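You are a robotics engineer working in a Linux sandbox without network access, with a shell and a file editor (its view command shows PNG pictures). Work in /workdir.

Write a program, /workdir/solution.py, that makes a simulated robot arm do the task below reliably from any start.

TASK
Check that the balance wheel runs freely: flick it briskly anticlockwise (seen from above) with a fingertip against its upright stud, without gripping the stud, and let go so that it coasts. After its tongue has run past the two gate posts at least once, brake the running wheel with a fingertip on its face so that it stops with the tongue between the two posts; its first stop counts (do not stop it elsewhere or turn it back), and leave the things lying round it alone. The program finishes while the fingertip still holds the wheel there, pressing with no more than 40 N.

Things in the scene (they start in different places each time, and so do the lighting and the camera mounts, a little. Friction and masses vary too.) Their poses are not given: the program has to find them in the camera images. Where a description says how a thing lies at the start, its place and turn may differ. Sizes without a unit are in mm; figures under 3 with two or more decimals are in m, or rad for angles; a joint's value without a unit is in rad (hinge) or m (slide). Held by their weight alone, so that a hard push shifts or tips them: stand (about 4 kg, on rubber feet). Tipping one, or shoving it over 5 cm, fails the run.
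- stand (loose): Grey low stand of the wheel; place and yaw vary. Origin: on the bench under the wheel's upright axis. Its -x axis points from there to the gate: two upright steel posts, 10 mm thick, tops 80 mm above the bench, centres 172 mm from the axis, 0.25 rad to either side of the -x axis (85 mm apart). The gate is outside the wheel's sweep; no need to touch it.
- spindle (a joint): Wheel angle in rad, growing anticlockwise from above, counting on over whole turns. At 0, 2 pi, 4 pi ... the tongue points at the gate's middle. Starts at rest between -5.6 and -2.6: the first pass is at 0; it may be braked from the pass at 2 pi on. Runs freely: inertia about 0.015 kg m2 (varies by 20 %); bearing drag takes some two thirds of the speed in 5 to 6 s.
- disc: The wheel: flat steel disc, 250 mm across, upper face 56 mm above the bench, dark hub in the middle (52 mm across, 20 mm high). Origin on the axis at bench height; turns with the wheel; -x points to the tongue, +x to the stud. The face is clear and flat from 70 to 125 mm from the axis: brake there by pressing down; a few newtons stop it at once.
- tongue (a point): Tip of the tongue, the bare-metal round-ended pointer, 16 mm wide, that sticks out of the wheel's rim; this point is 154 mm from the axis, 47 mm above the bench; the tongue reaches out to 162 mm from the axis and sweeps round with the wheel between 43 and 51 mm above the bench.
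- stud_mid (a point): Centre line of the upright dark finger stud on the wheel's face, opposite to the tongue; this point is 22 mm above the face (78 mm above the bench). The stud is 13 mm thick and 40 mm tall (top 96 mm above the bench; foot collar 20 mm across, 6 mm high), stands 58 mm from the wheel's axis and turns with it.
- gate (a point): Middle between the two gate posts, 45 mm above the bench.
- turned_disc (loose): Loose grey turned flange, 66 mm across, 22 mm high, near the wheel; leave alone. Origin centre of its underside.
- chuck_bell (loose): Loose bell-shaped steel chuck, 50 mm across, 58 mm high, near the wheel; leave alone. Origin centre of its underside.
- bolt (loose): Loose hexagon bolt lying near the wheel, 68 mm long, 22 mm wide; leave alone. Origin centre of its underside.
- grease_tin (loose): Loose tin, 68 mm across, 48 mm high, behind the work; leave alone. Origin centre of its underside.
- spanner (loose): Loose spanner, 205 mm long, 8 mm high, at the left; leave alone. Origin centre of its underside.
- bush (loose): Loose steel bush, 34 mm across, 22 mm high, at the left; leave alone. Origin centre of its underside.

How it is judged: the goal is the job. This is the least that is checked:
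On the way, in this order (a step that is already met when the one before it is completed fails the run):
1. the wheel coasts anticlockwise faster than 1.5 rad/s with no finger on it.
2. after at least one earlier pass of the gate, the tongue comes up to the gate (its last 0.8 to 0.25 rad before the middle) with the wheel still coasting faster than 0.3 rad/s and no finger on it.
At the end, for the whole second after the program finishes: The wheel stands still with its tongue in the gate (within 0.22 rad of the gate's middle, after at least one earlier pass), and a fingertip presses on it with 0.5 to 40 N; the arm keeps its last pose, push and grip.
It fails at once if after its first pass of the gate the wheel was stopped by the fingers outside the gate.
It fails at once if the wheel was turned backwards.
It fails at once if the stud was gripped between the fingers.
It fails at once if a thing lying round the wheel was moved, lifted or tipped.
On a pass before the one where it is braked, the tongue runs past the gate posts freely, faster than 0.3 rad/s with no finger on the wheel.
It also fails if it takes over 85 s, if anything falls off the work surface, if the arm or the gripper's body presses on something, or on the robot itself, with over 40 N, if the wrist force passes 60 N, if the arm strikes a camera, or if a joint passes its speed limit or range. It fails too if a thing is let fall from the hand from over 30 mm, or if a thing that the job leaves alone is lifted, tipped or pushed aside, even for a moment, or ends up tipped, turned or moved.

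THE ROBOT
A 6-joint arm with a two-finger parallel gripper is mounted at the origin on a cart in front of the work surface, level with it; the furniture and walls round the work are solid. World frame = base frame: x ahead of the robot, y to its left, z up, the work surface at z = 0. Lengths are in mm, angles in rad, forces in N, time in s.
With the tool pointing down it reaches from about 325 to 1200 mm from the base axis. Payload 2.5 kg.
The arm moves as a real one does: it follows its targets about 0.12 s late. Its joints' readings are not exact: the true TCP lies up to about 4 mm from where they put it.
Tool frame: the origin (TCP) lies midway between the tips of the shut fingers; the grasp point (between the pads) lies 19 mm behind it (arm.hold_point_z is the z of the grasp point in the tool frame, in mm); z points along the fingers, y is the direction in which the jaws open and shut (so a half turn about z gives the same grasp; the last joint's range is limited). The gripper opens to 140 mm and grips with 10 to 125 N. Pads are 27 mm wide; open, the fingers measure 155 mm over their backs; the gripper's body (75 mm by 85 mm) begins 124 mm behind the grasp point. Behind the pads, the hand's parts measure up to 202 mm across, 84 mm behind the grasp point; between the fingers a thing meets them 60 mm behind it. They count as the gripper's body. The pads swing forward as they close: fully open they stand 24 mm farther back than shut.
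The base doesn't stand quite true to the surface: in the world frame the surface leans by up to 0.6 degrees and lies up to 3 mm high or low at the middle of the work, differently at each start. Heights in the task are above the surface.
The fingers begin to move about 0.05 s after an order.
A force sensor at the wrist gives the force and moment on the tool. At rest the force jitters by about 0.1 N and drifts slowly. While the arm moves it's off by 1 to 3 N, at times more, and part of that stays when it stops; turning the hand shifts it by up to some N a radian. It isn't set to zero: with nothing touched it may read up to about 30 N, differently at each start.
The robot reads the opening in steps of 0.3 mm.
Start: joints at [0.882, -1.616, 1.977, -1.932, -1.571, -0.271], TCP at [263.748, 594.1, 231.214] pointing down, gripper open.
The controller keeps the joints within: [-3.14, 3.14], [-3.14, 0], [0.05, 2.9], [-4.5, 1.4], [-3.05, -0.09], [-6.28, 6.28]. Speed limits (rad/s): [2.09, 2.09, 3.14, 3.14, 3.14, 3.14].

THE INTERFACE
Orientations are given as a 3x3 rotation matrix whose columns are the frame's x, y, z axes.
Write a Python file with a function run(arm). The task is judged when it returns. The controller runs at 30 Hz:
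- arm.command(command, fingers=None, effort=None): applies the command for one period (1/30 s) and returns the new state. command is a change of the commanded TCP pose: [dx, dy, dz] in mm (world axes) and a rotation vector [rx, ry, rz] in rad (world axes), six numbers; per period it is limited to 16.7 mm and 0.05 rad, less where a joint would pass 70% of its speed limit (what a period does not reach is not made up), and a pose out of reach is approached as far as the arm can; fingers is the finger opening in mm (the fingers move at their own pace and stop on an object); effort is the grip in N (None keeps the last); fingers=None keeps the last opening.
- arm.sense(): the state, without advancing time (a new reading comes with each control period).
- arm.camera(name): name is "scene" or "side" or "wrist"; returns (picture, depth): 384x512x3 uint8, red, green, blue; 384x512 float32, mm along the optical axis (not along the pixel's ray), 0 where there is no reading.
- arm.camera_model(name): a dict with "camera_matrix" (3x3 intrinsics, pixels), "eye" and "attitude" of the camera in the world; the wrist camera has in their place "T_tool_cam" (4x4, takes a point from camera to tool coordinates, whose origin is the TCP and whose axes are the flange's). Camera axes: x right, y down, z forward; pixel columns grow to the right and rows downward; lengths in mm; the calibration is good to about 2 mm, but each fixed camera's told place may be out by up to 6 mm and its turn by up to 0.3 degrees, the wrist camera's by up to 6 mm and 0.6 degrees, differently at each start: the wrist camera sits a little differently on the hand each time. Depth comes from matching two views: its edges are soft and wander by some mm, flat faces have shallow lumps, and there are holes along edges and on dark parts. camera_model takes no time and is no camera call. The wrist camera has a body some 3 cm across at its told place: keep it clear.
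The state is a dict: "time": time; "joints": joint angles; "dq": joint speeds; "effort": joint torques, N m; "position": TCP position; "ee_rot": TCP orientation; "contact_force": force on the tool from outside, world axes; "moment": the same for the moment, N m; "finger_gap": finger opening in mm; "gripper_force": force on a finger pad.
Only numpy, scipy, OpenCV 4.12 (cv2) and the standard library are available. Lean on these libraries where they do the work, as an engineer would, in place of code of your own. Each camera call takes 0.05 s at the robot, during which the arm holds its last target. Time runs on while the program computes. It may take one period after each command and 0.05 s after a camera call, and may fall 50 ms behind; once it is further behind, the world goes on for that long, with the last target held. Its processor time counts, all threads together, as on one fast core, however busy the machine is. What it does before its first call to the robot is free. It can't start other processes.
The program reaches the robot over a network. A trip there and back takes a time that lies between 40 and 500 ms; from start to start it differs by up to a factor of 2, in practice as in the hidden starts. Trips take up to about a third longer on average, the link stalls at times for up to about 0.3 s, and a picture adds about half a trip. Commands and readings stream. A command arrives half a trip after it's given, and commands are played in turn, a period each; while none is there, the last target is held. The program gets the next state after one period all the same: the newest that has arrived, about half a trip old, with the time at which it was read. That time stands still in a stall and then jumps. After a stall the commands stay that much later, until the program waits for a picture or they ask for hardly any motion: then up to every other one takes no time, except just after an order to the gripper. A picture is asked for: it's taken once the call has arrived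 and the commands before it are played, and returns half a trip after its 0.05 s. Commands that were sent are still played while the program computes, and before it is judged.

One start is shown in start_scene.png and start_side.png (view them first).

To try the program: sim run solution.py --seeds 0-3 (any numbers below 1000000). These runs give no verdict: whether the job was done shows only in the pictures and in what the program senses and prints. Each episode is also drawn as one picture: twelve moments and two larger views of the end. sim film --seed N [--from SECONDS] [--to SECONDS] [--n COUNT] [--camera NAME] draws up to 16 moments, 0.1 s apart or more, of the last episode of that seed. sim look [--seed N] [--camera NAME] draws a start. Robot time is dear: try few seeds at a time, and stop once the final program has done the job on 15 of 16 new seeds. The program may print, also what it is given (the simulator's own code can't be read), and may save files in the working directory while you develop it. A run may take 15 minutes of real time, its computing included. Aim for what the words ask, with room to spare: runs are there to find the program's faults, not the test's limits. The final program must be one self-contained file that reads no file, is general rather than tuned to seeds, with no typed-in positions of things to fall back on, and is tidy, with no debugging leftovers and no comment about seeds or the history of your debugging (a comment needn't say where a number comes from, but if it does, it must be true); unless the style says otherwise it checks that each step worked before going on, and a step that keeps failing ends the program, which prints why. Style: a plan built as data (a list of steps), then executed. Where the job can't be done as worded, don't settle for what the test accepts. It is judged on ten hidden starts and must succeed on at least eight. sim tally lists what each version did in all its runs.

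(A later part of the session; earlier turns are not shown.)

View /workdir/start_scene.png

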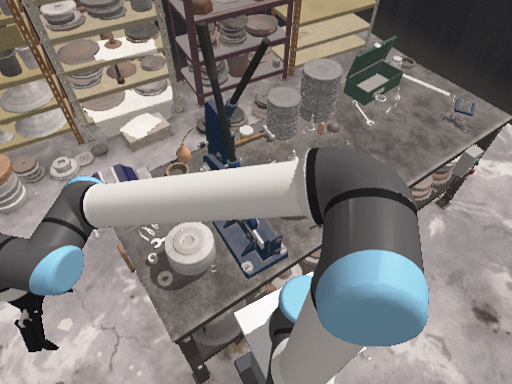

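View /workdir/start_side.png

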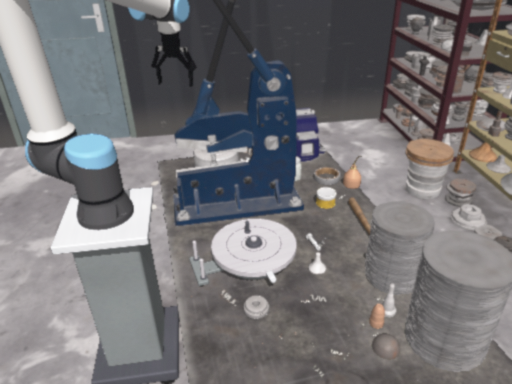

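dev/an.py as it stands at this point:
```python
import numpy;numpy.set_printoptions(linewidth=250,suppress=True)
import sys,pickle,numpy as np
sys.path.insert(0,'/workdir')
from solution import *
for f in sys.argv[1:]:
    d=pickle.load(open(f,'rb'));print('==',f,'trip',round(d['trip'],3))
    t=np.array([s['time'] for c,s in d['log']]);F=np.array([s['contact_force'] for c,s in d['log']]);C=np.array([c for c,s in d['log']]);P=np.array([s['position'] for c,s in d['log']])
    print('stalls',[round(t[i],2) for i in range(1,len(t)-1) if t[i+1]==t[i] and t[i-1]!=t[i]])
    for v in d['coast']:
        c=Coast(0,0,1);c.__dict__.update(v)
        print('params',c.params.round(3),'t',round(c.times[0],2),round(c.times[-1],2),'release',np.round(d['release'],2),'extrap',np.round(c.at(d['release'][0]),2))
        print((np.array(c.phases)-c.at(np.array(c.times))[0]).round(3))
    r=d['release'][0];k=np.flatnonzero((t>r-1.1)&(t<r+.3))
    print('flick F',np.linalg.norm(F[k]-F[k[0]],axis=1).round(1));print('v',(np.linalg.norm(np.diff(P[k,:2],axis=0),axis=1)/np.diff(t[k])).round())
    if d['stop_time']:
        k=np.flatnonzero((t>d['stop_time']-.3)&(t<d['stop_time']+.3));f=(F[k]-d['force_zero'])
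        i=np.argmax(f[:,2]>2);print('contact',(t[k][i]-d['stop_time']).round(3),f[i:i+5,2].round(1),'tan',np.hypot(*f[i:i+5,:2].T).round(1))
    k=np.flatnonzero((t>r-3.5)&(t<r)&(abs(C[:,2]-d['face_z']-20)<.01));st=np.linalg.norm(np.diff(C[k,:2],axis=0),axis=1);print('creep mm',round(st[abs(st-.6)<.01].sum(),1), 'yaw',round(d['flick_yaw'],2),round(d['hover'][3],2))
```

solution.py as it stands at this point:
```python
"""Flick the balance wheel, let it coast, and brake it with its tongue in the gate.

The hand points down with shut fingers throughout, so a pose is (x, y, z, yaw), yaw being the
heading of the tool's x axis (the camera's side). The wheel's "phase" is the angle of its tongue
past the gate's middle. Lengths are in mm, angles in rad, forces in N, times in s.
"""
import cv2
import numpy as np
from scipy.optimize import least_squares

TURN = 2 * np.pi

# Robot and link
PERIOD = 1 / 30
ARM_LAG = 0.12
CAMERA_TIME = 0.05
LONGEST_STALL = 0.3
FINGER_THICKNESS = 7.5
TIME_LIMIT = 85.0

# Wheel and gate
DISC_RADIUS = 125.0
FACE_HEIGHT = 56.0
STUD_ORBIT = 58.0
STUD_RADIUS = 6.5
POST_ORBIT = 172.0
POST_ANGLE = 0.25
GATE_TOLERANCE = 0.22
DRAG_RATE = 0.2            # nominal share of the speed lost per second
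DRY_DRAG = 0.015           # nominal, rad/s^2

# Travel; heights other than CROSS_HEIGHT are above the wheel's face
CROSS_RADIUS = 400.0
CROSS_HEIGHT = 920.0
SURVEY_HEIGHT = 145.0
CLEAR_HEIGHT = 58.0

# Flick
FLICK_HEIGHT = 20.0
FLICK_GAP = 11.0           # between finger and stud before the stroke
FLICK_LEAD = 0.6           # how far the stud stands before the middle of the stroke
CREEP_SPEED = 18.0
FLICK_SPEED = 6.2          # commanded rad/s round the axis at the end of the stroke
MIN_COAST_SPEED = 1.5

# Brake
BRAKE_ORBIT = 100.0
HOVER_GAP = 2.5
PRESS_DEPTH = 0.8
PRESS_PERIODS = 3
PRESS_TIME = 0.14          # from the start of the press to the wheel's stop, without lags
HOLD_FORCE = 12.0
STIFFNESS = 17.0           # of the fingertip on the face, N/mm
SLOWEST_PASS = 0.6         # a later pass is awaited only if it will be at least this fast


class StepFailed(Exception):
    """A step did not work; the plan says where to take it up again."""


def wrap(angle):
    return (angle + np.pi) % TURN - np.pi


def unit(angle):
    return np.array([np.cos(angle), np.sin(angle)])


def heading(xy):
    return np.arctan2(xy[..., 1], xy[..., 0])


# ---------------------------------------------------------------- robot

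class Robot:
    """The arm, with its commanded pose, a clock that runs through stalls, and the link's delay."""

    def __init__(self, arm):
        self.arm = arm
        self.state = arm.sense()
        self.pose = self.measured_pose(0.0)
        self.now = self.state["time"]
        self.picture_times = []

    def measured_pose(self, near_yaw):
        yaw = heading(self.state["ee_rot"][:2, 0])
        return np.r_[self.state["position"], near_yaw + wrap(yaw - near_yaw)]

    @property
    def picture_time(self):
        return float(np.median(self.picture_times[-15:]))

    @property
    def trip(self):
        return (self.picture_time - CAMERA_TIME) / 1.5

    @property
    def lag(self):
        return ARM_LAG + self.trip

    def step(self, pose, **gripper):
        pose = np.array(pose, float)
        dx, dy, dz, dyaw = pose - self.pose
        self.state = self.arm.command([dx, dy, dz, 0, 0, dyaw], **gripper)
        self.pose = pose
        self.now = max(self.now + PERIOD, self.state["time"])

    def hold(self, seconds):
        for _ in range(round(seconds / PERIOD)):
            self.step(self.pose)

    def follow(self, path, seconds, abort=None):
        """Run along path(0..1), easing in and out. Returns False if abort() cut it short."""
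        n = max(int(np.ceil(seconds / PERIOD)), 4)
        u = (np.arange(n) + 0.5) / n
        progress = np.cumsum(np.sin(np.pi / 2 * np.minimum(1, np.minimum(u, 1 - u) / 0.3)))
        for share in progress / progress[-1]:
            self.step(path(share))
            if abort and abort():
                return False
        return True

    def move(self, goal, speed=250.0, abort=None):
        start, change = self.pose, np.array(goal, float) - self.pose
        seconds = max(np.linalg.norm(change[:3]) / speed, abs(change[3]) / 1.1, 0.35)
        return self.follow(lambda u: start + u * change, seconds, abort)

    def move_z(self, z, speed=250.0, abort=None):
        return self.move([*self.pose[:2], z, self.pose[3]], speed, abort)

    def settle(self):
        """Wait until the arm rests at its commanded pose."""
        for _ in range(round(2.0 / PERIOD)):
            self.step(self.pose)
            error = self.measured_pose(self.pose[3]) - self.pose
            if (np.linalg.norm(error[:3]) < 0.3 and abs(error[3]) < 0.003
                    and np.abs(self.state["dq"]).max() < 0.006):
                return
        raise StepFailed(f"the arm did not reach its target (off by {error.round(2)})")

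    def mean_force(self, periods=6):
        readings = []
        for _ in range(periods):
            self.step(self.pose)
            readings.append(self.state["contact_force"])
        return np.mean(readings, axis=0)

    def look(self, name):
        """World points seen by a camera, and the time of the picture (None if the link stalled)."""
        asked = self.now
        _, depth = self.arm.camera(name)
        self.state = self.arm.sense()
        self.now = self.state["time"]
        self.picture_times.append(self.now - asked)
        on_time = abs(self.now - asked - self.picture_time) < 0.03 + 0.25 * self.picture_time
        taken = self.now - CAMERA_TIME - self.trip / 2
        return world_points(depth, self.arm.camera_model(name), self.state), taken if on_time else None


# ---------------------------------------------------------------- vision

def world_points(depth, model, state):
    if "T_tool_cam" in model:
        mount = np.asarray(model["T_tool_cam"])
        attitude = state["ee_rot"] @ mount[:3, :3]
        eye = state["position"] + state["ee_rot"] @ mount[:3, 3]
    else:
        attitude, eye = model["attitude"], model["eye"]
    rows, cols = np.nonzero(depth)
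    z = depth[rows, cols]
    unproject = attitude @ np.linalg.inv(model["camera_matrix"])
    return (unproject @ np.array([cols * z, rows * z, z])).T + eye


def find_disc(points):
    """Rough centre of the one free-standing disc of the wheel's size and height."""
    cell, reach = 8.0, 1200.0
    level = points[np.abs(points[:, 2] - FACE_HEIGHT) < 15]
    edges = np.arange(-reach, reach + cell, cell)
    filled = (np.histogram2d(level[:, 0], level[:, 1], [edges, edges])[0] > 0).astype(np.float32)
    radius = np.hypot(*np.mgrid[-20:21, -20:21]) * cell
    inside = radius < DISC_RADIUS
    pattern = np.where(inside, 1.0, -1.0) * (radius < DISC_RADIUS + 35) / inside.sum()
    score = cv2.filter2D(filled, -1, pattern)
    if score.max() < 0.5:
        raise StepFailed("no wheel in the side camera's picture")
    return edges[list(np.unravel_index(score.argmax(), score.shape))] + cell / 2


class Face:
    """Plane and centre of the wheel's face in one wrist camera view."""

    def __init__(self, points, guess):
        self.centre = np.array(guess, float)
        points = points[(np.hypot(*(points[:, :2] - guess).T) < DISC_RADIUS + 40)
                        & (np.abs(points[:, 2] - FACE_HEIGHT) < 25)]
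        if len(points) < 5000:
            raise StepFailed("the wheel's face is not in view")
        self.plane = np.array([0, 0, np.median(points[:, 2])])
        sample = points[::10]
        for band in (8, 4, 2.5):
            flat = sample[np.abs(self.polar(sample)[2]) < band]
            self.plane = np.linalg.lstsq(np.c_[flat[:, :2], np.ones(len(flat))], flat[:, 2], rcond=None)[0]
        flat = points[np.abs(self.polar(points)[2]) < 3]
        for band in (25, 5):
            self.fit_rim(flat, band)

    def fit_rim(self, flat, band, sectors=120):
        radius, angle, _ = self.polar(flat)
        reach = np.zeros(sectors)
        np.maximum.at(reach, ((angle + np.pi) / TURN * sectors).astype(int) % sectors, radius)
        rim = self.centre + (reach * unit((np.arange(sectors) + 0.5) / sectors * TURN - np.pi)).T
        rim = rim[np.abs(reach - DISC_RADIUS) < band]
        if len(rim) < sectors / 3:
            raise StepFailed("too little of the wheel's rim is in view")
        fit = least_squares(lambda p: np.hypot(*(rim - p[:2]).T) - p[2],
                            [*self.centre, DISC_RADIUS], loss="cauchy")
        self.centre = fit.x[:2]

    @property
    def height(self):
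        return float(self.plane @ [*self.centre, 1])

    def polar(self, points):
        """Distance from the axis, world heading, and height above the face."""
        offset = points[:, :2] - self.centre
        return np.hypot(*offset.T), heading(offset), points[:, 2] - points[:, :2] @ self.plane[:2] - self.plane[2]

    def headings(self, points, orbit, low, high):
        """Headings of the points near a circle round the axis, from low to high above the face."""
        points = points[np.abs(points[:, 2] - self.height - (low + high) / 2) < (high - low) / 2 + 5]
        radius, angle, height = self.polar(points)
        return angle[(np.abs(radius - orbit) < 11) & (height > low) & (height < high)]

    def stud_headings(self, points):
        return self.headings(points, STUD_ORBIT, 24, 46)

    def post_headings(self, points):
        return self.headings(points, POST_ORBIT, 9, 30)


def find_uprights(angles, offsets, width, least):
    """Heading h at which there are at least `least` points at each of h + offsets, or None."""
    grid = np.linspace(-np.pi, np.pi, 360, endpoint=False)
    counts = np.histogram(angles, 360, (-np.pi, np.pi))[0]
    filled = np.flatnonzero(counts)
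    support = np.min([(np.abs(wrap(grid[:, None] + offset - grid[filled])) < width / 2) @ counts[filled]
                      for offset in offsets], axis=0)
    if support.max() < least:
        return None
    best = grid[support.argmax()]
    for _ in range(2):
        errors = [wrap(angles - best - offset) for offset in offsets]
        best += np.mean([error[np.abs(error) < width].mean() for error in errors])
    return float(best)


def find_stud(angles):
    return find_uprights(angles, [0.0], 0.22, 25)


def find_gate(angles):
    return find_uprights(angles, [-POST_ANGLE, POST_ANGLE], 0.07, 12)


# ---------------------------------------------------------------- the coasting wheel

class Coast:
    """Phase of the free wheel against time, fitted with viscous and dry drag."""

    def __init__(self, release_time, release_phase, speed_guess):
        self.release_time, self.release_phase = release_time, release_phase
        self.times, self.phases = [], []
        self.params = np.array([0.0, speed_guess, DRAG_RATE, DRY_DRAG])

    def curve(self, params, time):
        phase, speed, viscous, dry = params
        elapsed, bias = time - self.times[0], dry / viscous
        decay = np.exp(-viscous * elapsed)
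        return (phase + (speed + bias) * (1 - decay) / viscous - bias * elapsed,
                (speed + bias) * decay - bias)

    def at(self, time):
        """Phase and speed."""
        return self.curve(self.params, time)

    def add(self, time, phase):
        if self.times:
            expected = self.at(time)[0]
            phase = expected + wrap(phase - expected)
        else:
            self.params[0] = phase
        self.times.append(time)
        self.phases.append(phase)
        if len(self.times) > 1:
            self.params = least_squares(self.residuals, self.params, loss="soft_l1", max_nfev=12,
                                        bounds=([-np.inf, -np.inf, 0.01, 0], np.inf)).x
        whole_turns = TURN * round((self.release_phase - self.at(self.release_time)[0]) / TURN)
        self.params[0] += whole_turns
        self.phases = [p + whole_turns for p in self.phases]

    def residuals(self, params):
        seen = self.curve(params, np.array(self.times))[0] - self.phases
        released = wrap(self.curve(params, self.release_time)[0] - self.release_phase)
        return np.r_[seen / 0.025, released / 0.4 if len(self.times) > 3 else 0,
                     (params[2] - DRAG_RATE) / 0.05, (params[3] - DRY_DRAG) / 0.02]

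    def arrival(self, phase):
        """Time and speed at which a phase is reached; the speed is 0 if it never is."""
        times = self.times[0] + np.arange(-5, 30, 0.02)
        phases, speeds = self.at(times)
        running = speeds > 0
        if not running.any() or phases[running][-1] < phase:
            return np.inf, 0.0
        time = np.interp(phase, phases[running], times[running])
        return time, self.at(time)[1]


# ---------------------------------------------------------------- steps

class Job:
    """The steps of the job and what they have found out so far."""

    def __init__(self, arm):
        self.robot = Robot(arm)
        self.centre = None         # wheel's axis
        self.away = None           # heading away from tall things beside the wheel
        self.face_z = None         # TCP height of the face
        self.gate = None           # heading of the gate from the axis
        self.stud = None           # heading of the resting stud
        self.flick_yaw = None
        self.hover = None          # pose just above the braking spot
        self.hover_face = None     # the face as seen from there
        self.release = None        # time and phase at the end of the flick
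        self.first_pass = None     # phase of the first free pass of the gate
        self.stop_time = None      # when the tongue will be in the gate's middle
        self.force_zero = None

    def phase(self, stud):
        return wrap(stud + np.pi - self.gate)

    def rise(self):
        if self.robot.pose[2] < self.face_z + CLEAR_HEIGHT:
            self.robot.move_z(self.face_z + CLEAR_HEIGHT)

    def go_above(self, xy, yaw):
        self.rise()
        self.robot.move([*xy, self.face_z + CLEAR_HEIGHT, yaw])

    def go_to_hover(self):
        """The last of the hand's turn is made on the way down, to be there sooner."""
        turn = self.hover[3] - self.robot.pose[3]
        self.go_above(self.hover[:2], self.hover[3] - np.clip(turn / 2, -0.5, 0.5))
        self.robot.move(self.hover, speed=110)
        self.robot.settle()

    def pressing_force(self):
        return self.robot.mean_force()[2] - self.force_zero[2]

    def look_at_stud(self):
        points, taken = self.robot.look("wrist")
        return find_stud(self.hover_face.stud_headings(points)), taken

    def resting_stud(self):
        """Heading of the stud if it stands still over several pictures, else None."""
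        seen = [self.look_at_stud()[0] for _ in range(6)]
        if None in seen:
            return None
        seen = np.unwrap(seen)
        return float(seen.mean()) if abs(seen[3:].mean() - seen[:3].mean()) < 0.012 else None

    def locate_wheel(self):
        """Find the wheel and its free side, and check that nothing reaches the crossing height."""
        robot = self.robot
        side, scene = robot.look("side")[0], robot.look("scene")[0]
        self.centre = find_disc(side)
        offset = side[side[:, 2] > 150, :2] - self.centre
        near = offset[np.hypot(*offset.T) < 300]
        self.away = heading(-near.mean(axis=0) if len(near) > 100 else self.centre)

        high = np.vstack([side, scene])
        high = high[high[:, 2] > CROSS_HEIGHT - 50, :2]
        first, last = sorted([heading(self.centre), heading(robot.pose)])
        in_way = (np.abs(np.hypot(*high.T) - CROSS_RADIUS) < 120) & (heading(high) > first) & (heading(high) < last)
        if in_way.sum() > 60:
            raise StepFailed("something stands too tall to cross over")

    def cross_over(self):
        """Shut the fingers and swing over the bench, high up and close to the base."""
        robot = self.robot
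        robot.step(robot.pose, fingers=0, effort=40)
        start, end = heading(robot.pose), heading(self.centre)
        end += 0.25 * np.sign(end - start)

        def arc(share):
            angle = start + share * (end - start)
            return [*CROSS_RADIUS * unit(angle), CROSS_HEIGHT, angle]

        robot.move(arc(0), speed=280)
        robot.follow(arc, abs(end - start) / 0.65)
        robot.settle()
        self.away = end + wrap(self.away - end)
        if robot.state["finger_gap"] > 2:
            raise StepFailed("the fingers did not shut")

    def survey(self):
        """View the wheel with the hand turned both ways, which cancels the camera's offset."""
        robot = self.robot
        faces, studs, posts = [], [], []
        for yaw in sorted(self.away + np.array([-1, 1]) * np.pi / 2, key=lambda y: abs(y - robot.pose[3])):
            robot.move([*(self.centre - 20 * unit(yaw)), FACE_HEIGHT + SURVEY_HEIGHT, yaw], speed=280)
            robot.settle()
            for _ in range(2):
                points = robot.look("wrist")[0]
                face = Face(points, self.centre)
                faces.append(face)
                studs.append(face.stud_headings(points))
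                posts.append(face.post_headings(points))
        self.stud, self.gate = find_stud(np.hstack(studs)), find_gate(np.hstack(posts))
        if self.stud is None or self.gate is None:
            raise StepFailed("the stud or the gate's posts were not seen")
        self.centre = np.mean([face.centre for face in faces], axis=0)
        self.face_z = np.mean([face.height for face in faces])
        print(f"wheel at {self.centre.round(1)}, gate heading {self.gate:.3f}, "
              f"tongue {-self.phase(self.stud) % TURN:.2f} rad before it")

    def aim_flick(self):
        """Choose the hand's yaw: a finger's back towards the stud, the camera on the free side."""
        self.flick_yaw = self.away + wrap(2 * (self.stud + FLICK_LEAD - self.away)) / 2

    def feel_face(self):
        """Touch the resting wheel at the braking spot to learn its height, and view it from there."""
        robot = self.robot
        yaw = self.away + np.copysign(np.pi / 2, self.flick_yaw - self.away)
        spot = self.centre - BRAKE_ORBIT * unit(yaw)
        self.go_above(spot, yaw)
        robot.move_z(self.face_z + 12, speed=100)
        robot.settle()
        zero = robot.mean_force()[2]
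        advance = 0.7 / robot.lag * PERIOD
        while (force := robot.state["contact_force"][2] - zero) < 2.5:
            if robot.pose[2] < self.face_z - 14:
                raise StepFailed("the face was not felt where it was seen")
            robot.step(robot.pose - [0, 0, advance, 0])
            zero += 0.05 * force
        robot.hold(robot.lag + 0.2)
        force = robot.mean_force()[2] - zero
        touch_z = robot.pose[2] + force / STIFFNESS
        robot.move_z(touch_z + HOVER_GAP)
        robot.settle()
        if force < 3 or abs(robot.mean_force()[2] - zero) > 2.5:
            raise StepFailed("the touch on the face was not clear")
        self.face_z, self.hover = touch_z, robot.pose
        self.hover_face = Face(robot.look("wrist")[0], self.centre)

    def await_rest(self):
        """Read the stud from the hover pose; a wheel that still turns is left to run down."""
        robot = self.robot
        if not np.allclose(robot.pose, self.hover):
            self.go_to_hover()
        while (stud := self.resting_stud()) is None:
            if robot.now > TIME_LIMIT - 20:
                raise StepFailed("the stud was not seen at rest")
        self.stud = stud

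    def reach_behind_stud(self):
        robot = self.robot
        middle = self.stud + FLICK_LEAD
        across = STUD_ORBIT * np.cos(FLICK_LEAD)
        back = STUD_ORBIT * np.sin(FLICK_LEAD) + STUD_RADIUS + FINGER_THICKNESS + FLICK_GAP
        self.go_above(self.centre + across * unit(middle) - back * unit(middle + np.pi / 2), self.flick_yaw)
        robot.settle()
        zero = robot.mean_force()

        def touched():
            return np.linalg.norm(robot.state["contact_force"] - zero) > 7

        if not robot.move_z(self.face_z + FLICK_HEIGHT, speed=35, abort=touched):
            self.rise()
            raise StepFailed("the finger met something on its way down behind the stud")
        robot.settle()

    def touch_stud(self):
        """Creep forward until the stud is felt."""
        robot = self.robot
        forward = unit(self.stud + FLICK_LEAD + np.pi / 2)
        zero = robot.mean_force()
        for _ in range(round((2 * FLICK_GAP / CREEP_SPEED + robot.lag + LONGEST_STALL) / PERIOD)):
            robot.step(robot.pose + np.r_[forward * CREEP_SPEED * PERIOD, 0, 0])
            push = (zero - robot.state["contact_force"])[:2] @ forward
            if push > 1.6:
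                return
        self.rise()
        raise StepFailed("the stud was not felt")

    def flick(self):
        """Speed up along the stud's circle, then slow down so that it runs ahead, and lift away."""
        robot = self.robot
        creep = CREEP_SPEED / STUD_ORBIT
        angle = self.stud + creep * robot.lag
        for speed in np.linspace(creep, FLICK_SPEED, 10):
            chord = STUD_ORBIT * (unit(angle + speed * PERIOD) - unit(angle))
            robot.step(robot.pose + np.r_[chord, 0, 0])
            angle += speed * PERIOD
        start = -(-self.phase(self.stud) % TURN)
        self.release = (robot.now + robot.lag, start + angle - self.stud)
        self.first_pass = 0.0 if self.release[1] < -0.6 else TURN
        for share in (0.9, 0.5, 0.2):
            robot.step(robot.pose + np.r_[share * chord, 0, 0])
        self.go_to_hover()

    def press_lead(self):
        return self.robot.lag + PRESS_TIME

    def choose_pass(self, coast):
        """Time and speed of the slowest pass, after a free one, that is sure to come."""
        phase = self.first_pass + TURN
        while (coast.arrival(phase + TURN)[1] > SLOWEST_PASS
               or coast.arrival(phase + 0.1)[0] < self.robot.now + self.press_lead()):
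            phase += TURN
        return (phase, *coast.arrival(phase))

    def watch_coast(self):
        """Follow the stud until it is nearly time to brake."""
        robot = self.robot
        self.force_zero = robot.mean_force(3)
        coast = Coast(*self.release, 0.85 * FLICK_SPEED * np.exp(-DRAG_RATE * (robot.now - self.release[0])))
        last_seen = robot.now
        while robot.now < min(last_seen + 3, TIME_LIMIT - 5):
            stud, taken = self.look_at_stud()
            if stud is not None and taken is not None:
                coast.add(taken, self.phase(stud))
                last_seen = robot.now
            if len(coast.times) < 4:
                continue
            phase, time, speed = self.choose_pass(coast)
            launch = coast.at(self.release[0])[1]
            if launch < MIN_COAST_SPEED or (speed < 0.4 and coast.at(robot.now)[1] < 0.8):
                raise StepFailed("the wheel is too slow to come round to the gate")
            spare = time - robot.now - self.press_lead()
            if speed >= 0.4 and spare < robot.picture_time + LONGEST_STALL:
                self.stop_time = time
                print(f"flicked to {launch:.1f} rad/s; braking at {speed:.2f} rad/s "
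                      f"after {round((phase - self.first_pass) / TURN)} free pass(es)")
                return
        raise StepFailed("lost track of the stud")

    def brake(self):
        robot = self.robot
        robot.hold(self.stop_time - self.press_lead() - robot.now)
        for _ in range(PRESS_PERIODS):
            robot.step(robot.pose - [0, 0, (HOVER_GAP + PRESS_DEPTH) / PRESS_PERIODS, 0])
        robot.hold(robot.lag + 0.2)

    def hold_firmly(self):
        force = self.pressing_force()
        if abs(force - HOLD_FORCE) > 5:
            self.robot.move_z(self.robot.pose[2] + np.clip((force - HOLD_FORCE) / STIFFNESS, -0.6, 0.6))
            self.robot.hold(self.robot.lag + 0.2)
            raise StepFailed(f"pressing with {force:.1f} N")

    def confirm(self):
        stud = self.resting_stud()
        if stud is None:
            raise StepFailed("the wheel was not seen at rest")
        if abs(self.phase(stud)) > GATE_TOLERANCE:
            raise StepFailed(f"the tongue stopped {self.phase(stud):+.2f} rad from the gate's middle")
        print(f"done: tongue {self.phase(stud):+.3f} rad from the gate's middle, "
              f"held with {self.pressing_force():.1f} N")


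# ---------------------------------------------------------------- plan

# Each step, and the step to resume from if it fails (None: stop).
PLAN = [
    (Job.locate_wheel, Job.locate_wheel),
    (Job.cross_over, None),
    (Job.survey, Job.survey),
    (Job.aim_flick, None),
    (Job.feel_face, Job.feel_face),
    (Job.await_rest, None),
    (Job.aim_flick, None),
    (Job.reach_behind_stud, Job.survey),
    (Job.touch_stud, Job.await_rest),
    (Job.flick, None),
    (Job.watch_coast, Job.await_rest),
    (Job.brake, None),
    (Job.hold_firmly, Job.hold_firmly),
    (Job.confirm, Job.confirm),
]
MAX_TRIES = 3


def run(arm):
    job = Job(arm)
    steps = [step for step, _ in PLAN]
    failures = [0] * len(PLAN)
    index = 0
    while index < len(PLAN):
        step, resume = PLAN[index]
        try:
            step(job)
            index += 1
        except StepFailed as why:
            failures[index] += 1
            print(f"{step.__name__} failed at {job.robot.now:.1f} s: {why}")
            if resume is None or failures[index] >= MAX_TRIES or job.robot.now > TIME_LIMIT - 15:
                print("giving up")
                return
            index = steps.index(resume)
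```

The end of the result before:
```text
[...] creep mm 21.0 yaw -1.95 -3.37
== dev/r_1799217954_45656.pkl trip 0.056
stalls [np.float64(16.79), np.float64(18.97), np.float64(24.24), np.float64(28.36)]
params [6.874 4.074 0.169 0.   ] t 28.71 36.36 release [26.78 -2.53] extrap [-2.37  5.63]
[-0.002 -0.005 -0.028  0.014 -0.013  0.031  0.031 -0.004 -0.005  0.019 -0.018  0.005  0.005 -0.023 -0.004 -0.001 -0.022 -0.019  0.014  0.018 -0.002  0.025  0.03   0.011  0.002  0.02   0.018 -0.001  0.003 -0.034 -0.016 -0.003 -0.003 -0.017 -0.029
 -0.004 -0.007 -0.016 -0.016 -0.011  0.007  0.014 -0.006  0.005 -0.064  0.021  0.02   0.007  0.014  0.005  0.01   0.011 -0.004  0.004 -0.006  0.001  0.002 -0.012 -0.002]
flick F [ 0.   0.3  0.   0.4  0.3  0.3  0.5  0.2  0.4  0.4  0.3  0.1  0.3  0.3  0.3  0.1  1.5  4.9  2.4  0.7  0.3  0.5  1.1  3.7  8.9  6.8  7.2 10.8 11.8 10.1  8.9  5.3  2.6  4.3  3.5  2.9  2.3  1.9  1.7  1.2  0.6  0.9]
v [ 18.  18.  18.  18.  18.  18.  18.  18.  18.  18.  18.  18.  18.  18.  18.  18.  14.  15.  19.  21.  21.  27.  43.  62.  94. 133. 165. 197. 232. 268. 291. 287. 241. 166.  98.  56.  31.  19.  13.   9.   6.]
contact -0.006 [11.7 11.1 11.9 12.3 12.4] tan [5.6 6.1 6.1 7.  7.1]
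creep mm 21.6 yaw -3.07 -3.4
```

```bash
cd /workdir; cat > dev/t2.py <<'E'
import pickle,numpy as np,glob,cv2,sys
sys.path.insert(0,'/workdir')
from solution import *
np.set_printoptions(linewidth=220,suppress=True)
out=[]
for f in sorted(glob.glob('dev/r_*')):
    d=pickle.load(open(f,'rb'));m=d['models']['wrist'];print(f,'stud at hover',round(d['stud'],3))
    F=Face.__new__(Face);F.__dict__.update(d['face'])
    print('survey',[round(find_stud(Face(P,d['centre']).stud_headings(P)) or 0,3) for P in [world_points(p[3],m,p[1]) for p in d['pics'][2:6]]])
    v=d['coast'][0];t=np.array(v['times']);p=np.array(v['phases']);tr,pr=d['release']
    c=Coast(0,0,1);c.__dict__.update(v)
    r=least_squares(lambda q:np.r_[(c.curve([*q,.005],t)[0]-p)/.03,(c.curve([*q,.005],tr)[0]-pr-.2)/.02],c.params[:3]);print(r.x,c.curve([*r.x,.005],tr),(-r.fun*.03).round(2),c.curve([*r.x,.005],d['stop_time']))
    strips=[]
    for n,s,im,dep in d['pics'][6:-1]:
        P=world_points(dep,m,s);a=find_stud(F.stud_headings(P))
        T=m['T_tool_cam'];R=s['ee_rot']@T[:3,:3];e=s['position']+s['ee_rot']@T[:3,3]
        th=a+np.linspace(-.4,.4,81);hs=np.linspace(40,0,41)
        X=np.stack(np.broadcast_arrays(F.centre[0]+58*np.cos(th)[None],F.centre[1]+58*np.sin(th)[None],F.height+hs[:,None]),-1)
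        q=(X-e)@R@m['camera_matrix'].T;uv=(q[...,:2]/q[...,2:]).astype(np.float32)
        g=cv2.remap(im,uv,None,1)[...,::-1].copy();g[::3,40]=(0,0,255);strips.append(cv2.resize(g,None,fx=2,fy=3))
    out.append(np.hstack(strips))
cv2.imwrite('dev/a.png',np.vstack(out))
E
python3 dev/t2.py
```

View /workdir/dev/a.png

View /workdir/pics/film_10_3.png

```text
dev/r_1799217842_49553.pkl stud at hover 2.573
survey [2.567, 2.55, 2.579, 2.576]
[6.22003552 3.84351803 0.18467722] (np.float64(-2.428656606401484), np.float64(5.450134315808181)) [-0.   -0.   -0.04 -0.   -0.03  0.01  0.01  0.01  0.02  0.    0.03  0.03  0.03  0.02  0.01 -0.02 -0.01 -0.03 -0.01 -0.01 -0.02 -0.01 -0.01 -0.03 -0.01  0.01  0.02  0.    0.01  0.01  0.01  0.01  0.   -0.01 -0.01  0.  ] (np.float64(18.855508639829946), np.float64(1.4845786518971422))
dev/r_1799217859_48805.pkl stud at hover 0.966
survey [1.182, 1.179, 1.195, 1.203]
[5.27860367 3.29350219 0.17745072] (np.float64(-4.1988182990024185), np.float64(4.986885722135136)) [-0.1  -0.09 -0.04 -0.01  0.05  0.05  0.06  0.07  0.07  0.04  0.02  0.02 -0.02 -0.03 -0.04 -0.06  0.01] (np.float64(12.799960014875484), np.float64(1.9441446384555248))
dev/r_1799217880_48250.pkl stud at hover 0.593
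survey [0.462, 0.464, 0.435, 0.452]
[6.16372187 3.55752302 0.18475749] (np.float64(-3.9379345849433145), np.float64(5.435279387547279)) [ 0.03  0.01 -0.02 -0.    0.01  0.02 -0.02 -0.03  0.05  0.03  0.03  0.02  0.02 -0.09 -0.01  0.01 -0.03 -0.01 -0.02 -0.01 -0.01 -0.01 -0.01  0.   -0.02 -0.04  0.01  0.06  0.01  0.    0.    0.    0.01 -0.01  0.03 -0.01] (np.float64(18.833688548661243), np.float64(1.187360016140055))
dev/r_1799217954_45656.pkl stud at hover 2.616
survey [2.483, 2.484, 2.487, 2.498]
[6.88161344 4.06414729 0.16628339] (np.float64(-2.330475133089968), np.float64(5.605572768786905)) [-0.01 -0.01 -0.03  0.01 -0.02  0.03  0.03 -0.01 -0.01  0.02 -0.02  0.01  0.01 -0.02 -0.    0.   -0.02 -0.02  0.02  0.02  0.    0.03  0.03  0.01  0.    0.02  0.02  0.    0.   -0.03 -0.01 -0.   -0.   -0.02 -0.03 -0.
 -0.01 -0.02 -0.02 -0.01  0.01  0.01 -0.01  0.   -0.06  0.02  0.02  0.01  0.01  0.01  0.01  0.01 -0.    0.01 -0.    0.    0.   -0.01  0.    0.  ] (np.float64(25.126979883355506), np.float64(0.9884118319370946))
```

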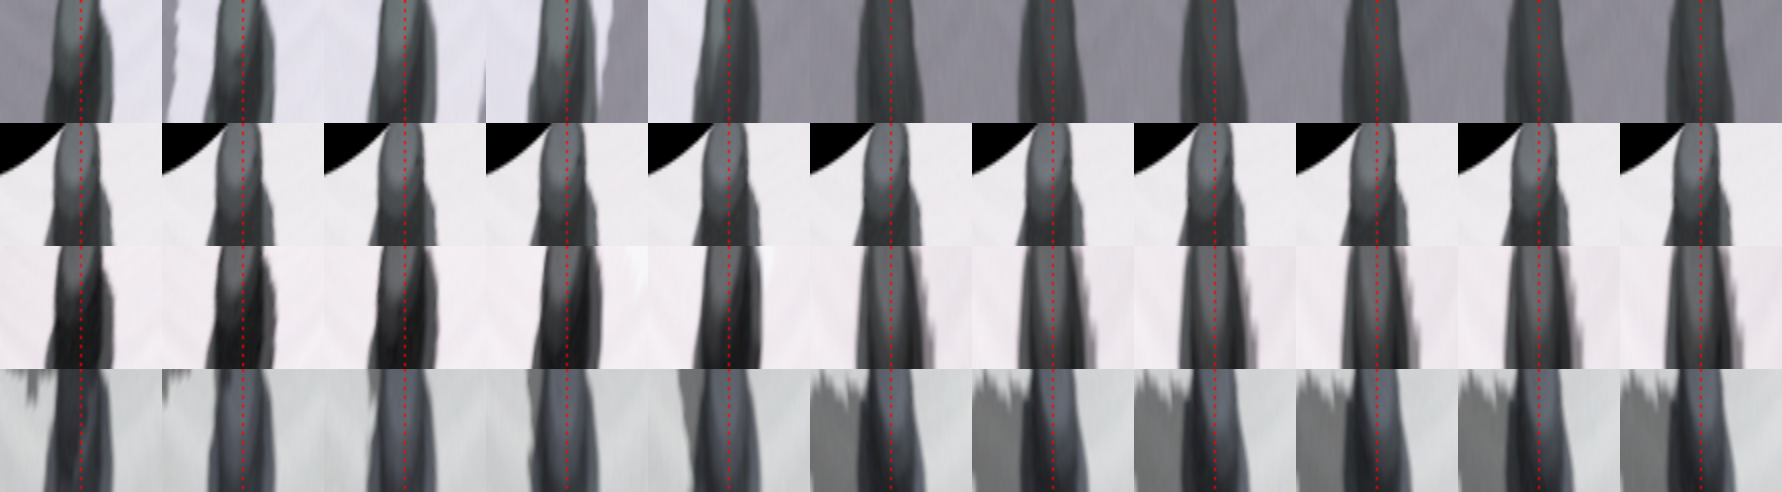

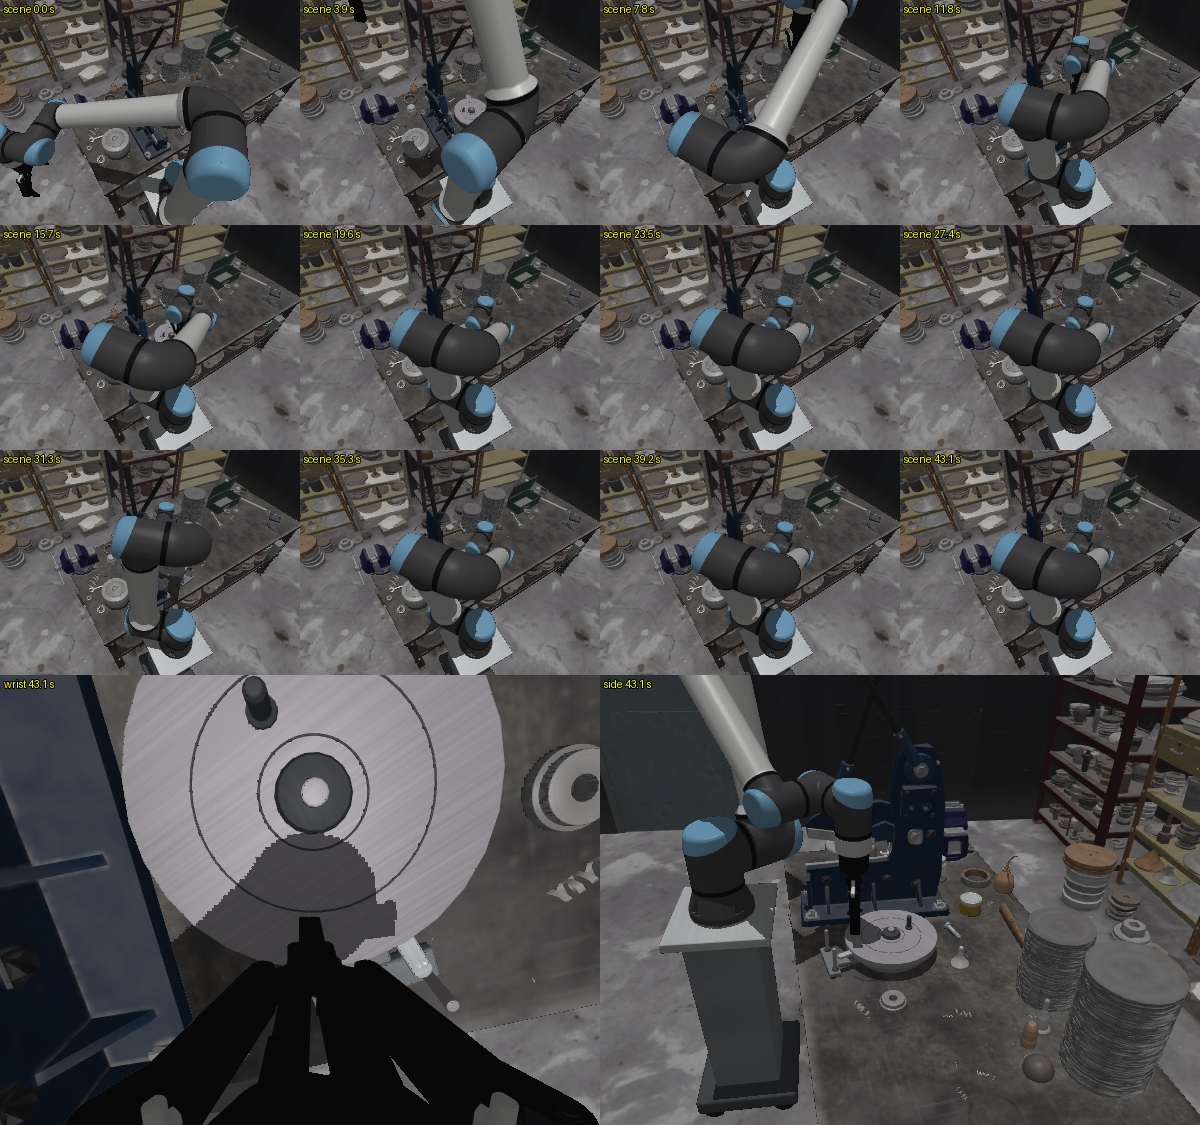

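```bash
cd /workdir; cat > dev/t3.py <<'E'
import pickle,numpy as np,glob,cv2,sys
sys.path.insert(0,'/workdir')
from solution import *
np.set_printoptions(linewidth=220,suppress=True)
out=[]
for f in sorted(glob.glob('dev/r_*')):
    d=pickle.load(open(f,'rb'));m=d['models']['wrist'];print(f,d['face'],d['centre'])
    F=Face.__new__(Face);F.__dict__.update(d['face'])
    n,s,im,dep=d['pics'][-2];P=world_points(dep,m,s);G=Face(P,d['centre']);r,an,h=F.polar(P);hub=(r<35)&(h>8)&(h<25)
    print('now',G.centre.round(1),G.plane.round(4),'hub',P[hub,:2].mean(0).round(1))
    v=d['coast'][0];t=np.array(v['times']);p=np.array(v['phases']);tr,pr=d['release']
    c=Coast(0,0,1);c.__dict__.update(v)
    w=p+d['gate']-np.pi
    r=least_squares(lambda q:np.r_[(c.curve([*q[:3],.005],t)[0]+q[3]*np.cos(w)+q[4]*np.sin(w)-p)/.03,(c.curve([*q[:3],.005],tr)[0]-pr-.2)/.2],[*c.params[:3],0,0]);print(r.x.round(3),(-r.fun*.03).round(2))
    T=m['T_tool_cam'];R=s['ee_rot']@T[:3,:3];e=s['position']+s['ee_rot']@T[:3,3]
    x,y=np.meshgrid(np.arange(-140,140,.5),np.arange(140,-140,-.5));x=x+F.centre[0];y=y+F.centre[1]
    X=np.stack([x,y,x*F.plane[0]+y*F.plane[1]+F.plane[2]],-1)
    q=(X-e)@R@m['camera_matrix'].T;uv=(q[...,:2]/q[...,2:]).astype(np.float32)
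    g=cv2.remap(im,uv,None,1)[...,::-1].copy()
    for rr in(250,160,70): cv2.circle(g,(280,280),rr,(0,0,255),1)
    out.append(g)
cv2.imwrite('dev/a.png',np.vstack([np.hstack(out[:2]),np.hstack(out[2:])]))
E
python3 dev/t3.py
```

View /workdir/dev/a.png

```text
dev/r_1799217842_49553.pkl {'centre': array([ 495.47177541, -285.45174823]), 'plane': array([ 0.00063968, -0.00765454, 54.16387148])} [ 495.53675398 -285.25169872]
now [ 495.5 -285.7] [ 0.0005 -0.0074 54.1647] hub [ 495.9 -286. ]
[ 6.221  3.853  0.187 -0.008 -0.02 ] [ 0.    0.01 -0.02  0.01 -0.02  0.01  0.01 -0.01 -0.   -0.02  0.01  0.    0.01  0.01  0.   -0.02  0.   -0.01  0.01  0.01  0.    0.01  0.01 -0.02 -0.01  0.01  0.01 -0.   -0.    0.    0.    0.   -0.   -0.01 -0.    0.01]
dev/r_1799217859_48805.pkl {'centre': array([ 485.80554796, -254.873734  ]), 'plane': array([ 0.01004521,  0.0042176 , 53.00051088])} [ 488.05787389 -255.46971735]
now [ 483.7 -256.7] [ 0.0101  0.0042 52.8665] hub [ 483.4 -256.4]
[ 5.257  3.309  0.174 -0.04   0.066] [-0.01 -0.01  0.01 -0.    0.02 -0.01 -0.01 -0.01  0.01 -0.01 -0.    0.02  0.    0.    0.01 -0.02  0.  ]
dev/r_1799217880_48250.pkl {'centre': array([ 480.12583453, -346.74660006]), 'plane': array([ 0.00365151,  0.00576547, 53.06692105])} [ 482.50895223 -349.75589227]
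now [ 480.1 -346.6] [ 0.0033  0.0058 53.1059] hub [ 480.8 -347. ]
[ 6.185  3.536  0.183 -0.012 -0.01 ] [ 0.01  0.01 -0.01  0.    0.01  0.02 -0.03 -0.04  0.03  0.01  0.02  0.01  0.01 -0.09 -0.    0.03 -0.01  0.01 -0.    0.01  0.    0.01 -0.    0.01 -0.01 -0.04  0.    0.05  0.   -0.01 -0.01 -0.01  0.   -0.02  0.03 -0.02]
dev/r_1799217954_45656.pkl {'centre': array([ 462.8274161 , -305.83443371]), 'plane': array([ 0.00628317,  0.00776732, 53.78432849])} [ 456.56176591 -306.15378768]
now [ 463. -306.] [ 0.0063  0.0079 53.7527] hub [ 463.1 -306.4]
[ 6.879  4.068  0.167 -0.01  -0.009] [ 0.01  0.   -0.02  0.01 -0.02  0.02  0.02 -0.02 -0.02  0.01 -0.02  0.01  0.01 -0.01  0.01  0.01 -0.01 -0.01  0.02  0.02 -0.01  0.01  0.02 -0.   -0.01  0.01  0.01 -0.01  0.   -0.03 -0.01  0.01  0.01 -0.   -0.01  0.01
  0.01 -0.   -0.01 -0.    0.01  0.02 -0.01  0.   -0.07  0.01  0.01 -0.    0.01 -0.    0.    0.01 -0.01  0.   -0.    0.    0.01 -0.    0.01  0.  ]
```

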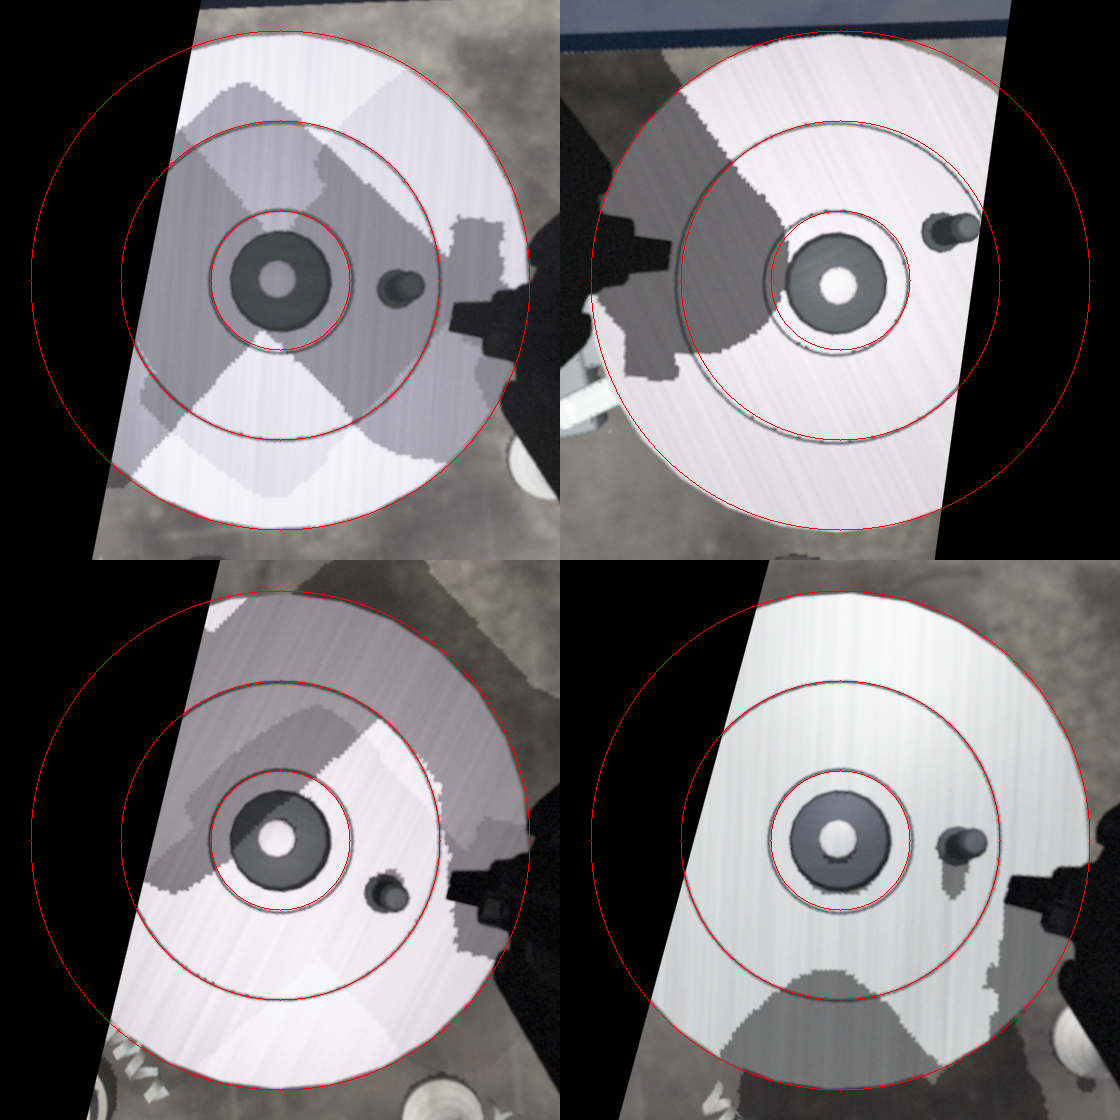

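```bash
cd /workdir; mkdir -p dev/old; mv dev/r_* dev/old; python3 - <<'E'
s=open('solution.py').read()
def rep(a,b):
    global s
    assert s.count(a)==1,a
    s=s.replace(a,b)
def between(a,b,new):
    global s
    i=s.index(a);j=s.index(b,i);s=s[:i]+new+s[j:]
rep('FLICK_SPEED = 6.2 ','FLICK_SPEED = 5.5 ')
rep('np.linspace(creep, FLICK_SPEED, 10)','np.linspace(creep, FLICK_SPEED, 12)')
rep('DRAG_RATE = 0.2 ','DRAG_RATE = 0.19')
rep('DRY_DRAG = 0.015','DRY_DRAG = 0.007')
between('PRESS_DEPTH =','HOLD_FORCE','''PRESS_DEPTH = 0.9
PRESS_RAMP = 0.1           # duration of the commanded press
PRESS_TIME = 0.11          # from the start of the press to the wheel's stop, without lags
''')
rep('HOLD_FORCE = 12.0','HOLD_FORCE = 13.0')
between('class Coast:','    def __init__','''class Coast:
    """Phase of the free wheel against time, fitted with viscous and dry drag.

    The fit also allows for a small once-per-turn reading error, as an error in the centre gives.
    """

''')
rep('DRAG_RATE, DRY_DRAG])','DRAG_RATE, DRY_DRAG, 0.0, 0.0])')
rep('viscous, dry = params','viscous, dry = params[:4]')
rep('bounds=([-np.inf, -np.inf, 0.01, 0], np.inf)','bounds=([-np.inf, -np.inf, 0.01, 0, -1, -1], np.inf)')
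between('        seen = self.curve(params','    def arrival','''        phases = np.array(self.phases)
        seen = self.curve(params, np.array(self.times))[0] + params[4:] @ unit(phases) - phases
        released = wrap(self.curve(params, self.release_time)[0] - self.release_phase)
        return np.r_[seen / 0.02, released / 0.2 if len(phases) > 3 else 0,
                     (params[2] - DRAG_RATE) / 0.03, (params[3] - DRY_DRAG) / 0.01, params[4:] / 0.02]

''')
between('''        robot.move_z(self.face_z + 12''','    def await_rest','''        robot.move_z(self.face_z + 10, speed=100)
        robot.settle()
        zero = robot.mean_force()[2]
        while (force := robot.state["contact_force"][2] - zero) < 2.0:
            if robot.pose[2] < self.face_z - 12:
                raise StepFailed("the face was not felt where it was seen")
            ahead = robot.state["position"][2] - robot.pose[2]
            robot.step(robot.pose - [0, 0, 0.1 if ahead < 0.5 else 0, 0])
            zero += 0.05 * force
        robot.hold(robot.lag + 0.3)
        force = robot.mean_force()[2] - zero
        touch_z = robot.pose[2] + force / STIFFNESS
        robot.move_z(touch_z + 0.3, speed=0.3)     # a quick lift would set the wheel drifting
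        robot.move_z(touch_z + HOVER_GAP)
        robot.settle()
        if force < 2 or abs(robot.mean_force()[2] - zero) > 1.5:
            raise StepFailed("the touch on the face was not clear")
        self.face_z, self.hover = touch_z, robot.pose

    def view_face(self):
        self.hover_face = Face(self.robot.look("wrist")[0], self.centre)

''')
rep(", and view it from there.",".")
rep('''    (Job.await_rest, None),
''','''    (Job.view_face, Job.view_face),
    (Job.await_rest, None),
''')
rep('''    (Job.watch_coast,''','''    (Job.view_face, Job.view_face),
    (Job.watch_coast,''')
rep("start + angle - self.stud)","start + angle - self.stud + 0.15)")
between('''        robot.hold(self.stop_time -''','''        robot.hold(robot.lag + 0.2)

    def hold_firmly''','''        start = self.stop_time - self.press_lead()
        share = 0.0
        while share < 1:
            share = np.clip((robot.now + PERIOD - start) / PRESS_RAMP, 0, min(1, share + PERIOD / PRESS_RAMP))
            robot.step(self.hover - [0, 0, share * (HOVER_GAP + PRESS_DEPTH), 0])
''')
# labelled plan
between('# Each step, and','MAX_TRIES','''# Each step, and how many steps to go back if it fails (0: try it again, None: stop).
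PLAN = [
    (Job.locate_wheel, 0),
    (Job.cross_over, None),
    (Job.survey, 0),
    (Job.aim_flick, None),
    (Job.feel_face, 0),
    (Job.view_face, 0),
    (Job.await_rest, None),
    (Job.aim_flick, None),
    (Job.reach_behind_stud, 6),
    (Job.touch_stud, 3),
    (Job.flick, None),
    (Job.view_face, 0),
    (Job.watch_coast, 6),
    (Job.brake, None),
    (Job.hold_firmly, 0),
    (Job.confirm, 0),
]
''') if False else None
between('# Each step, and','MAX_TRIES','''# Name of the step, its action, and the step to resume from if it fails (None: stop).
PLAN = [
    ("locate wheel", Job.locate_wheel, "locate wheel"),
    ("cross over", Job.cross_over, None),
    ("survey", Job.survey, "survey"),
    ("feel face", Job.feel_face, "feel face"),
    ("view resting wheel", Job.view_face, "view resting wheel"),
    ("await rest", Job.await_rest, None),
    ("reach behind stud", Job.reach_behind_stud, "survey"),
    ("touch stud", Job.touch_stud, "await rest"),
    ("flick", Job.flick, None),
    ("view running wheel", Job.view_face, "view running wheel"),
    ("watch coast", Job.watch_coast, "await rest"),
    ("brake", Job.brake, None),
    ("hold firmly", Job.hold_firmly, "hold firmly"),
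    ("confirm", Job.confirm, "confirm"),
]
''')
rep("steps = [step for step, _ in PLAN]","names = [name for name, _, _ in PLAN]")
rep("step, resume = PLAN[index]","name, action, resume = PLAN[index]")
rep("            step(job)","            action(job)")
rep("{step.__name__}","{name}")
rep("steps.index","names.index")
between("    def aim_flick","    def feel_face",'''    @property
    def flick_yaw(self):
        """A finger's back towards the stud, the camera on the wheel's free side."""
        return self.away + wrap(2 * (self.stud + FLICK_LEAD - self.away)) / 2

''') if False else None
between("    def aim_flick","    def feel_face","")
rep("        self.flick_yaw = None\n","")
rep('''    def phase(self, stud):''','''    @property
    def flick_yaw(self):
        """A finger's back towards the stud, the camera on the wheel's free side."""
        return self.away + wrap(2 * (self.stud + FLICK_LEAD - self.away)) / 2

    def phase(self, stud):''')
open('solution.py','w').write(s)
t=open('dev/tail.py').read().replace("d.update(","d.update(flick_yaw=j.flick_yaw,faces=_F,").replace("class W:","""_F=[]
_vf=Job.view_face
def _v(self): _vf(self);_F.append(self.hover_face.centre)
PLAN=[(n,_v if a is _vf else a,r) for n,a,r in PLAN]
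class W:""")
open('dev/tail.py','w').write(t)
a=open('dev/an.py').read()
a=a.replace("print((np.array(c.phases)-c.at(np.array(c.times))[0]).round(3))","print('rms',np.std(c.residuals(c.params)[:-5]*.02).round(3),len(c.times))").replace(";print('v',(np.linalg.norm(np.diff(P[k,:2],axis=0),axis=1)/np.diff(t[k])).round())","").replace("axis=1).round(1))","axis=1).round(1)[14:34])")
a+='''    m=d['models']['wrist'];PP=[world_points(p[3],m,p[1]) for p in d['pics'][2:6]];FF=[Face(P,d['centre']) for P in PP]
    s0=find_stud(np.hstack([f.stud_headings(P) for f,P in zip(FF,PP)]))
    n,s,im,dep=d['pics'][-2];G=Face(world_points(dep,m,s),d['centre'])
    print('drift',round(wrap(d['stud']-s0),3),'shift flick',(d['faces'][-1]-d['faces'][0]).round(1),'brake',(G.centre-d['faces'][-1]).round(1),'z seen-felt',round(np.mean([f.height for f in FF])-d['face_z'],1))
'''
open('dev/an.py','w').write(a)
E
cat solution.py dev/tail.py > dev/w.py; sim run dev/w.py --seeds 3,6-8; python3 dev/an.py dev/r_*.pkl
```

```text
seed 3: ran (41.83 s, 0.07 s of it while the program computed)
  peaks (forces smoothed over 0.04 s; joint_speed as a share of its limit): {'wrist_N': 14.08, 'joint_speed': 0.55}
  printed:
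    wheel at [ 488.1 -255.5], gate heading -2.926, tongue 5.31 rad before it
    flicked to 4.7 rad/s; braking at 1.64 rad/s after 2 free pass(es)
    done: tongue +0.031 rad from the gate's middle, held with 13.2 N
    /workdir/dev/r_1799218292_48805.pkl
seed 6: ran (44.08 s)
  peaks (forces smoothed over 0.04 s; joint_speed as a share of its limit): {'wrist_N': 16.48, 'joint_speed': 0.51}
  printed:
    wheel at [ 549.5 -254.6], gate heading -2.710, tongue 2.63 rad before it
    flicked to 4.7 rad/s; braking at 1.31 rad/s after 3 free pass(es)
    done: tongue -0.062 rad from the gate's middle, held with 14.5 N
    /workdir/dev/r_1799218326_54950.pkl
seed 7: ran (46.08 s)
  peaks (forces smoothed over 0.04 s; joint_speed as a share of its limit): {'wrist_N': 14.82, 'joint_speed': 0.53}
  printed:
    wheel at [ 531.9 -343.7], gate heading 2.788, tongue 4.70 rad before it
    flicked to 4.8 rad/s; braking at 1.15 rad/s after 3 free pass(es)
    done: tongue +0.028 rad from the gate's middle, held with 13.1 N
    /workdir/dev/r_1799218361_53189.pkl
seed 8: ran (42.93 s)
  peaks (forces smoothed over 0.04 s; joint_speed as a share of its limit): {'wrist_N': 18.7, 'joint_speed': 0.53}
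  printed:
    wheel at [ 455.9 -316.8], gate heading -2.968, tongue 3.00 rad before it
    flicked to 4.8 rad/s; braking at 0.94 rad/s after 3 free pass(es)
    done: tongue -0.040 rad from the gate's middle, held with 16.2 N
    /workdir/dev/r_1799218413_45585.pkl
seed 3 drawn, picture: /workdir/pics/film_14_3.png
seed 6 drawn, picture: /workdir/pics/film_14_6.png
seed 7 drawn, picture: /workdir/pics/film_14_7.png
seed 8 drawn, picture: /workdir/pics/film_14_8.png
4 run
== dev/r_1799218292_48805.pkl trip 0.067
stalls [np.float64(7.32)]
params [4.588 3.135 0.184 0.007 0.008 0.022] t 35.32 37.97 release [33.09 -3.93] extrap [-4.08  4.75]
rms 0.01 19
flick F [ 0.4  4.7  3.9  1.8  0.6  0.6  0.7  1.1  1.1  9.5  9.1 10.5 10.7  8.   5.6  4.4  4.3  3.6  2.2  3.6]
contact -0.024 [ 2.8  4.9  7.  13.4 12.7] tan [2.7 4.2 3.7 4.6 5. ]
creep mm 15.0 yaw -1.34 -0.14
drift 0.012 shift flick [0.2 0.1] brake [-0.3  0.1] z seen-felt 2.8
== dev/r_1799218326_54950.pkl trip 0.089
stalls [np.float64(0.95), np.float64(12.22), np.float64(17.05), np.float64(20.15), np.float64(30.84), np.float64(40.75)]
params [ 8.626  3.063  0.168  0.006 -0.005 -0.007] t 35.89 39.96 release [33.32 -1.24] extrap [-1.26  4.74]
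rms 0.009 23
flick F [ 5.2  6.2  4.7  1.5  0.8  0.9  1.2  1.1  4.2  9.1  9.9 12.  13.1 10.1  7.4  6.3  5.4  3.7  2.1  2.8]
contact 0.006 [14.6 13.2 14.  14.5 14.6] tan [6.2 6.3 7.  7.3 7.3]
creep mm 15.0 yaw -1.58 -3.11
drift 0.015 shift flick [ 0.2 -0. ] brake [-0.1 -0. ] z seen-felt 5.1
== dev/r_1799218361_53189.pkl trip 0.083
stalls [np.float64(11.37), np.float64(11.92), np.float64(15.22)]
params [4.918 3.41  0.159 0.006 0.002 0.013] t 36.01 41.86 release [33.94 -3.3 ] extrap [-3.43  4.75]
rms 0.009 34
flick F [ 4.8  5.9  4.8  2.6  0.5  0.8  1.2  1.3  7.   9.1 11.3 14.7 14.2  9.1  5.1  4.8  5.5  2.3  2.7  3.5]
contact 0.024 [ 4.7 10.7 12.8 13.  13. ] tan [4.  4.5 6.1 6.3 6.6]
creep mm 15.0 yaw -1.29 -0.36
drift 0.019 shift flick [ 0. -0.] brake [-0.2  0.3] z seen-felt 1.0
== dev/r_1799218413_45585.pkl trip 0.072
stalls [np.float64(2.2), np.float64(14.75), np.float64(17.6), np.float64(26.06), np.float64(39.8)]
params [ 7.112  3.178  0.186  0.008 -0.007 -0.007] t 33.51 39.07 release [31.26 -1.61] extrap [-1.77  4.85]
rms 0.008 37
flick F [ 0.7  3.2  6.2  5.   2.3  0.8  1.   1.4  3.9  7.7 11.2 14.6 13.9  9.8  7.1  6.6  5.3  4.8  0.6  2.6]
contact 0.128 [16.2 16.2 16.3 16.3 16.3] tan [8.8 8.8 8.8 8.9 8.9]
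creep mm 15.0 yaw -2.21 -3.4
drift 0.017 shift flick [ 0.1 -0.1] brake [ 0.1 -0.1] z seen-felt 2.2
```

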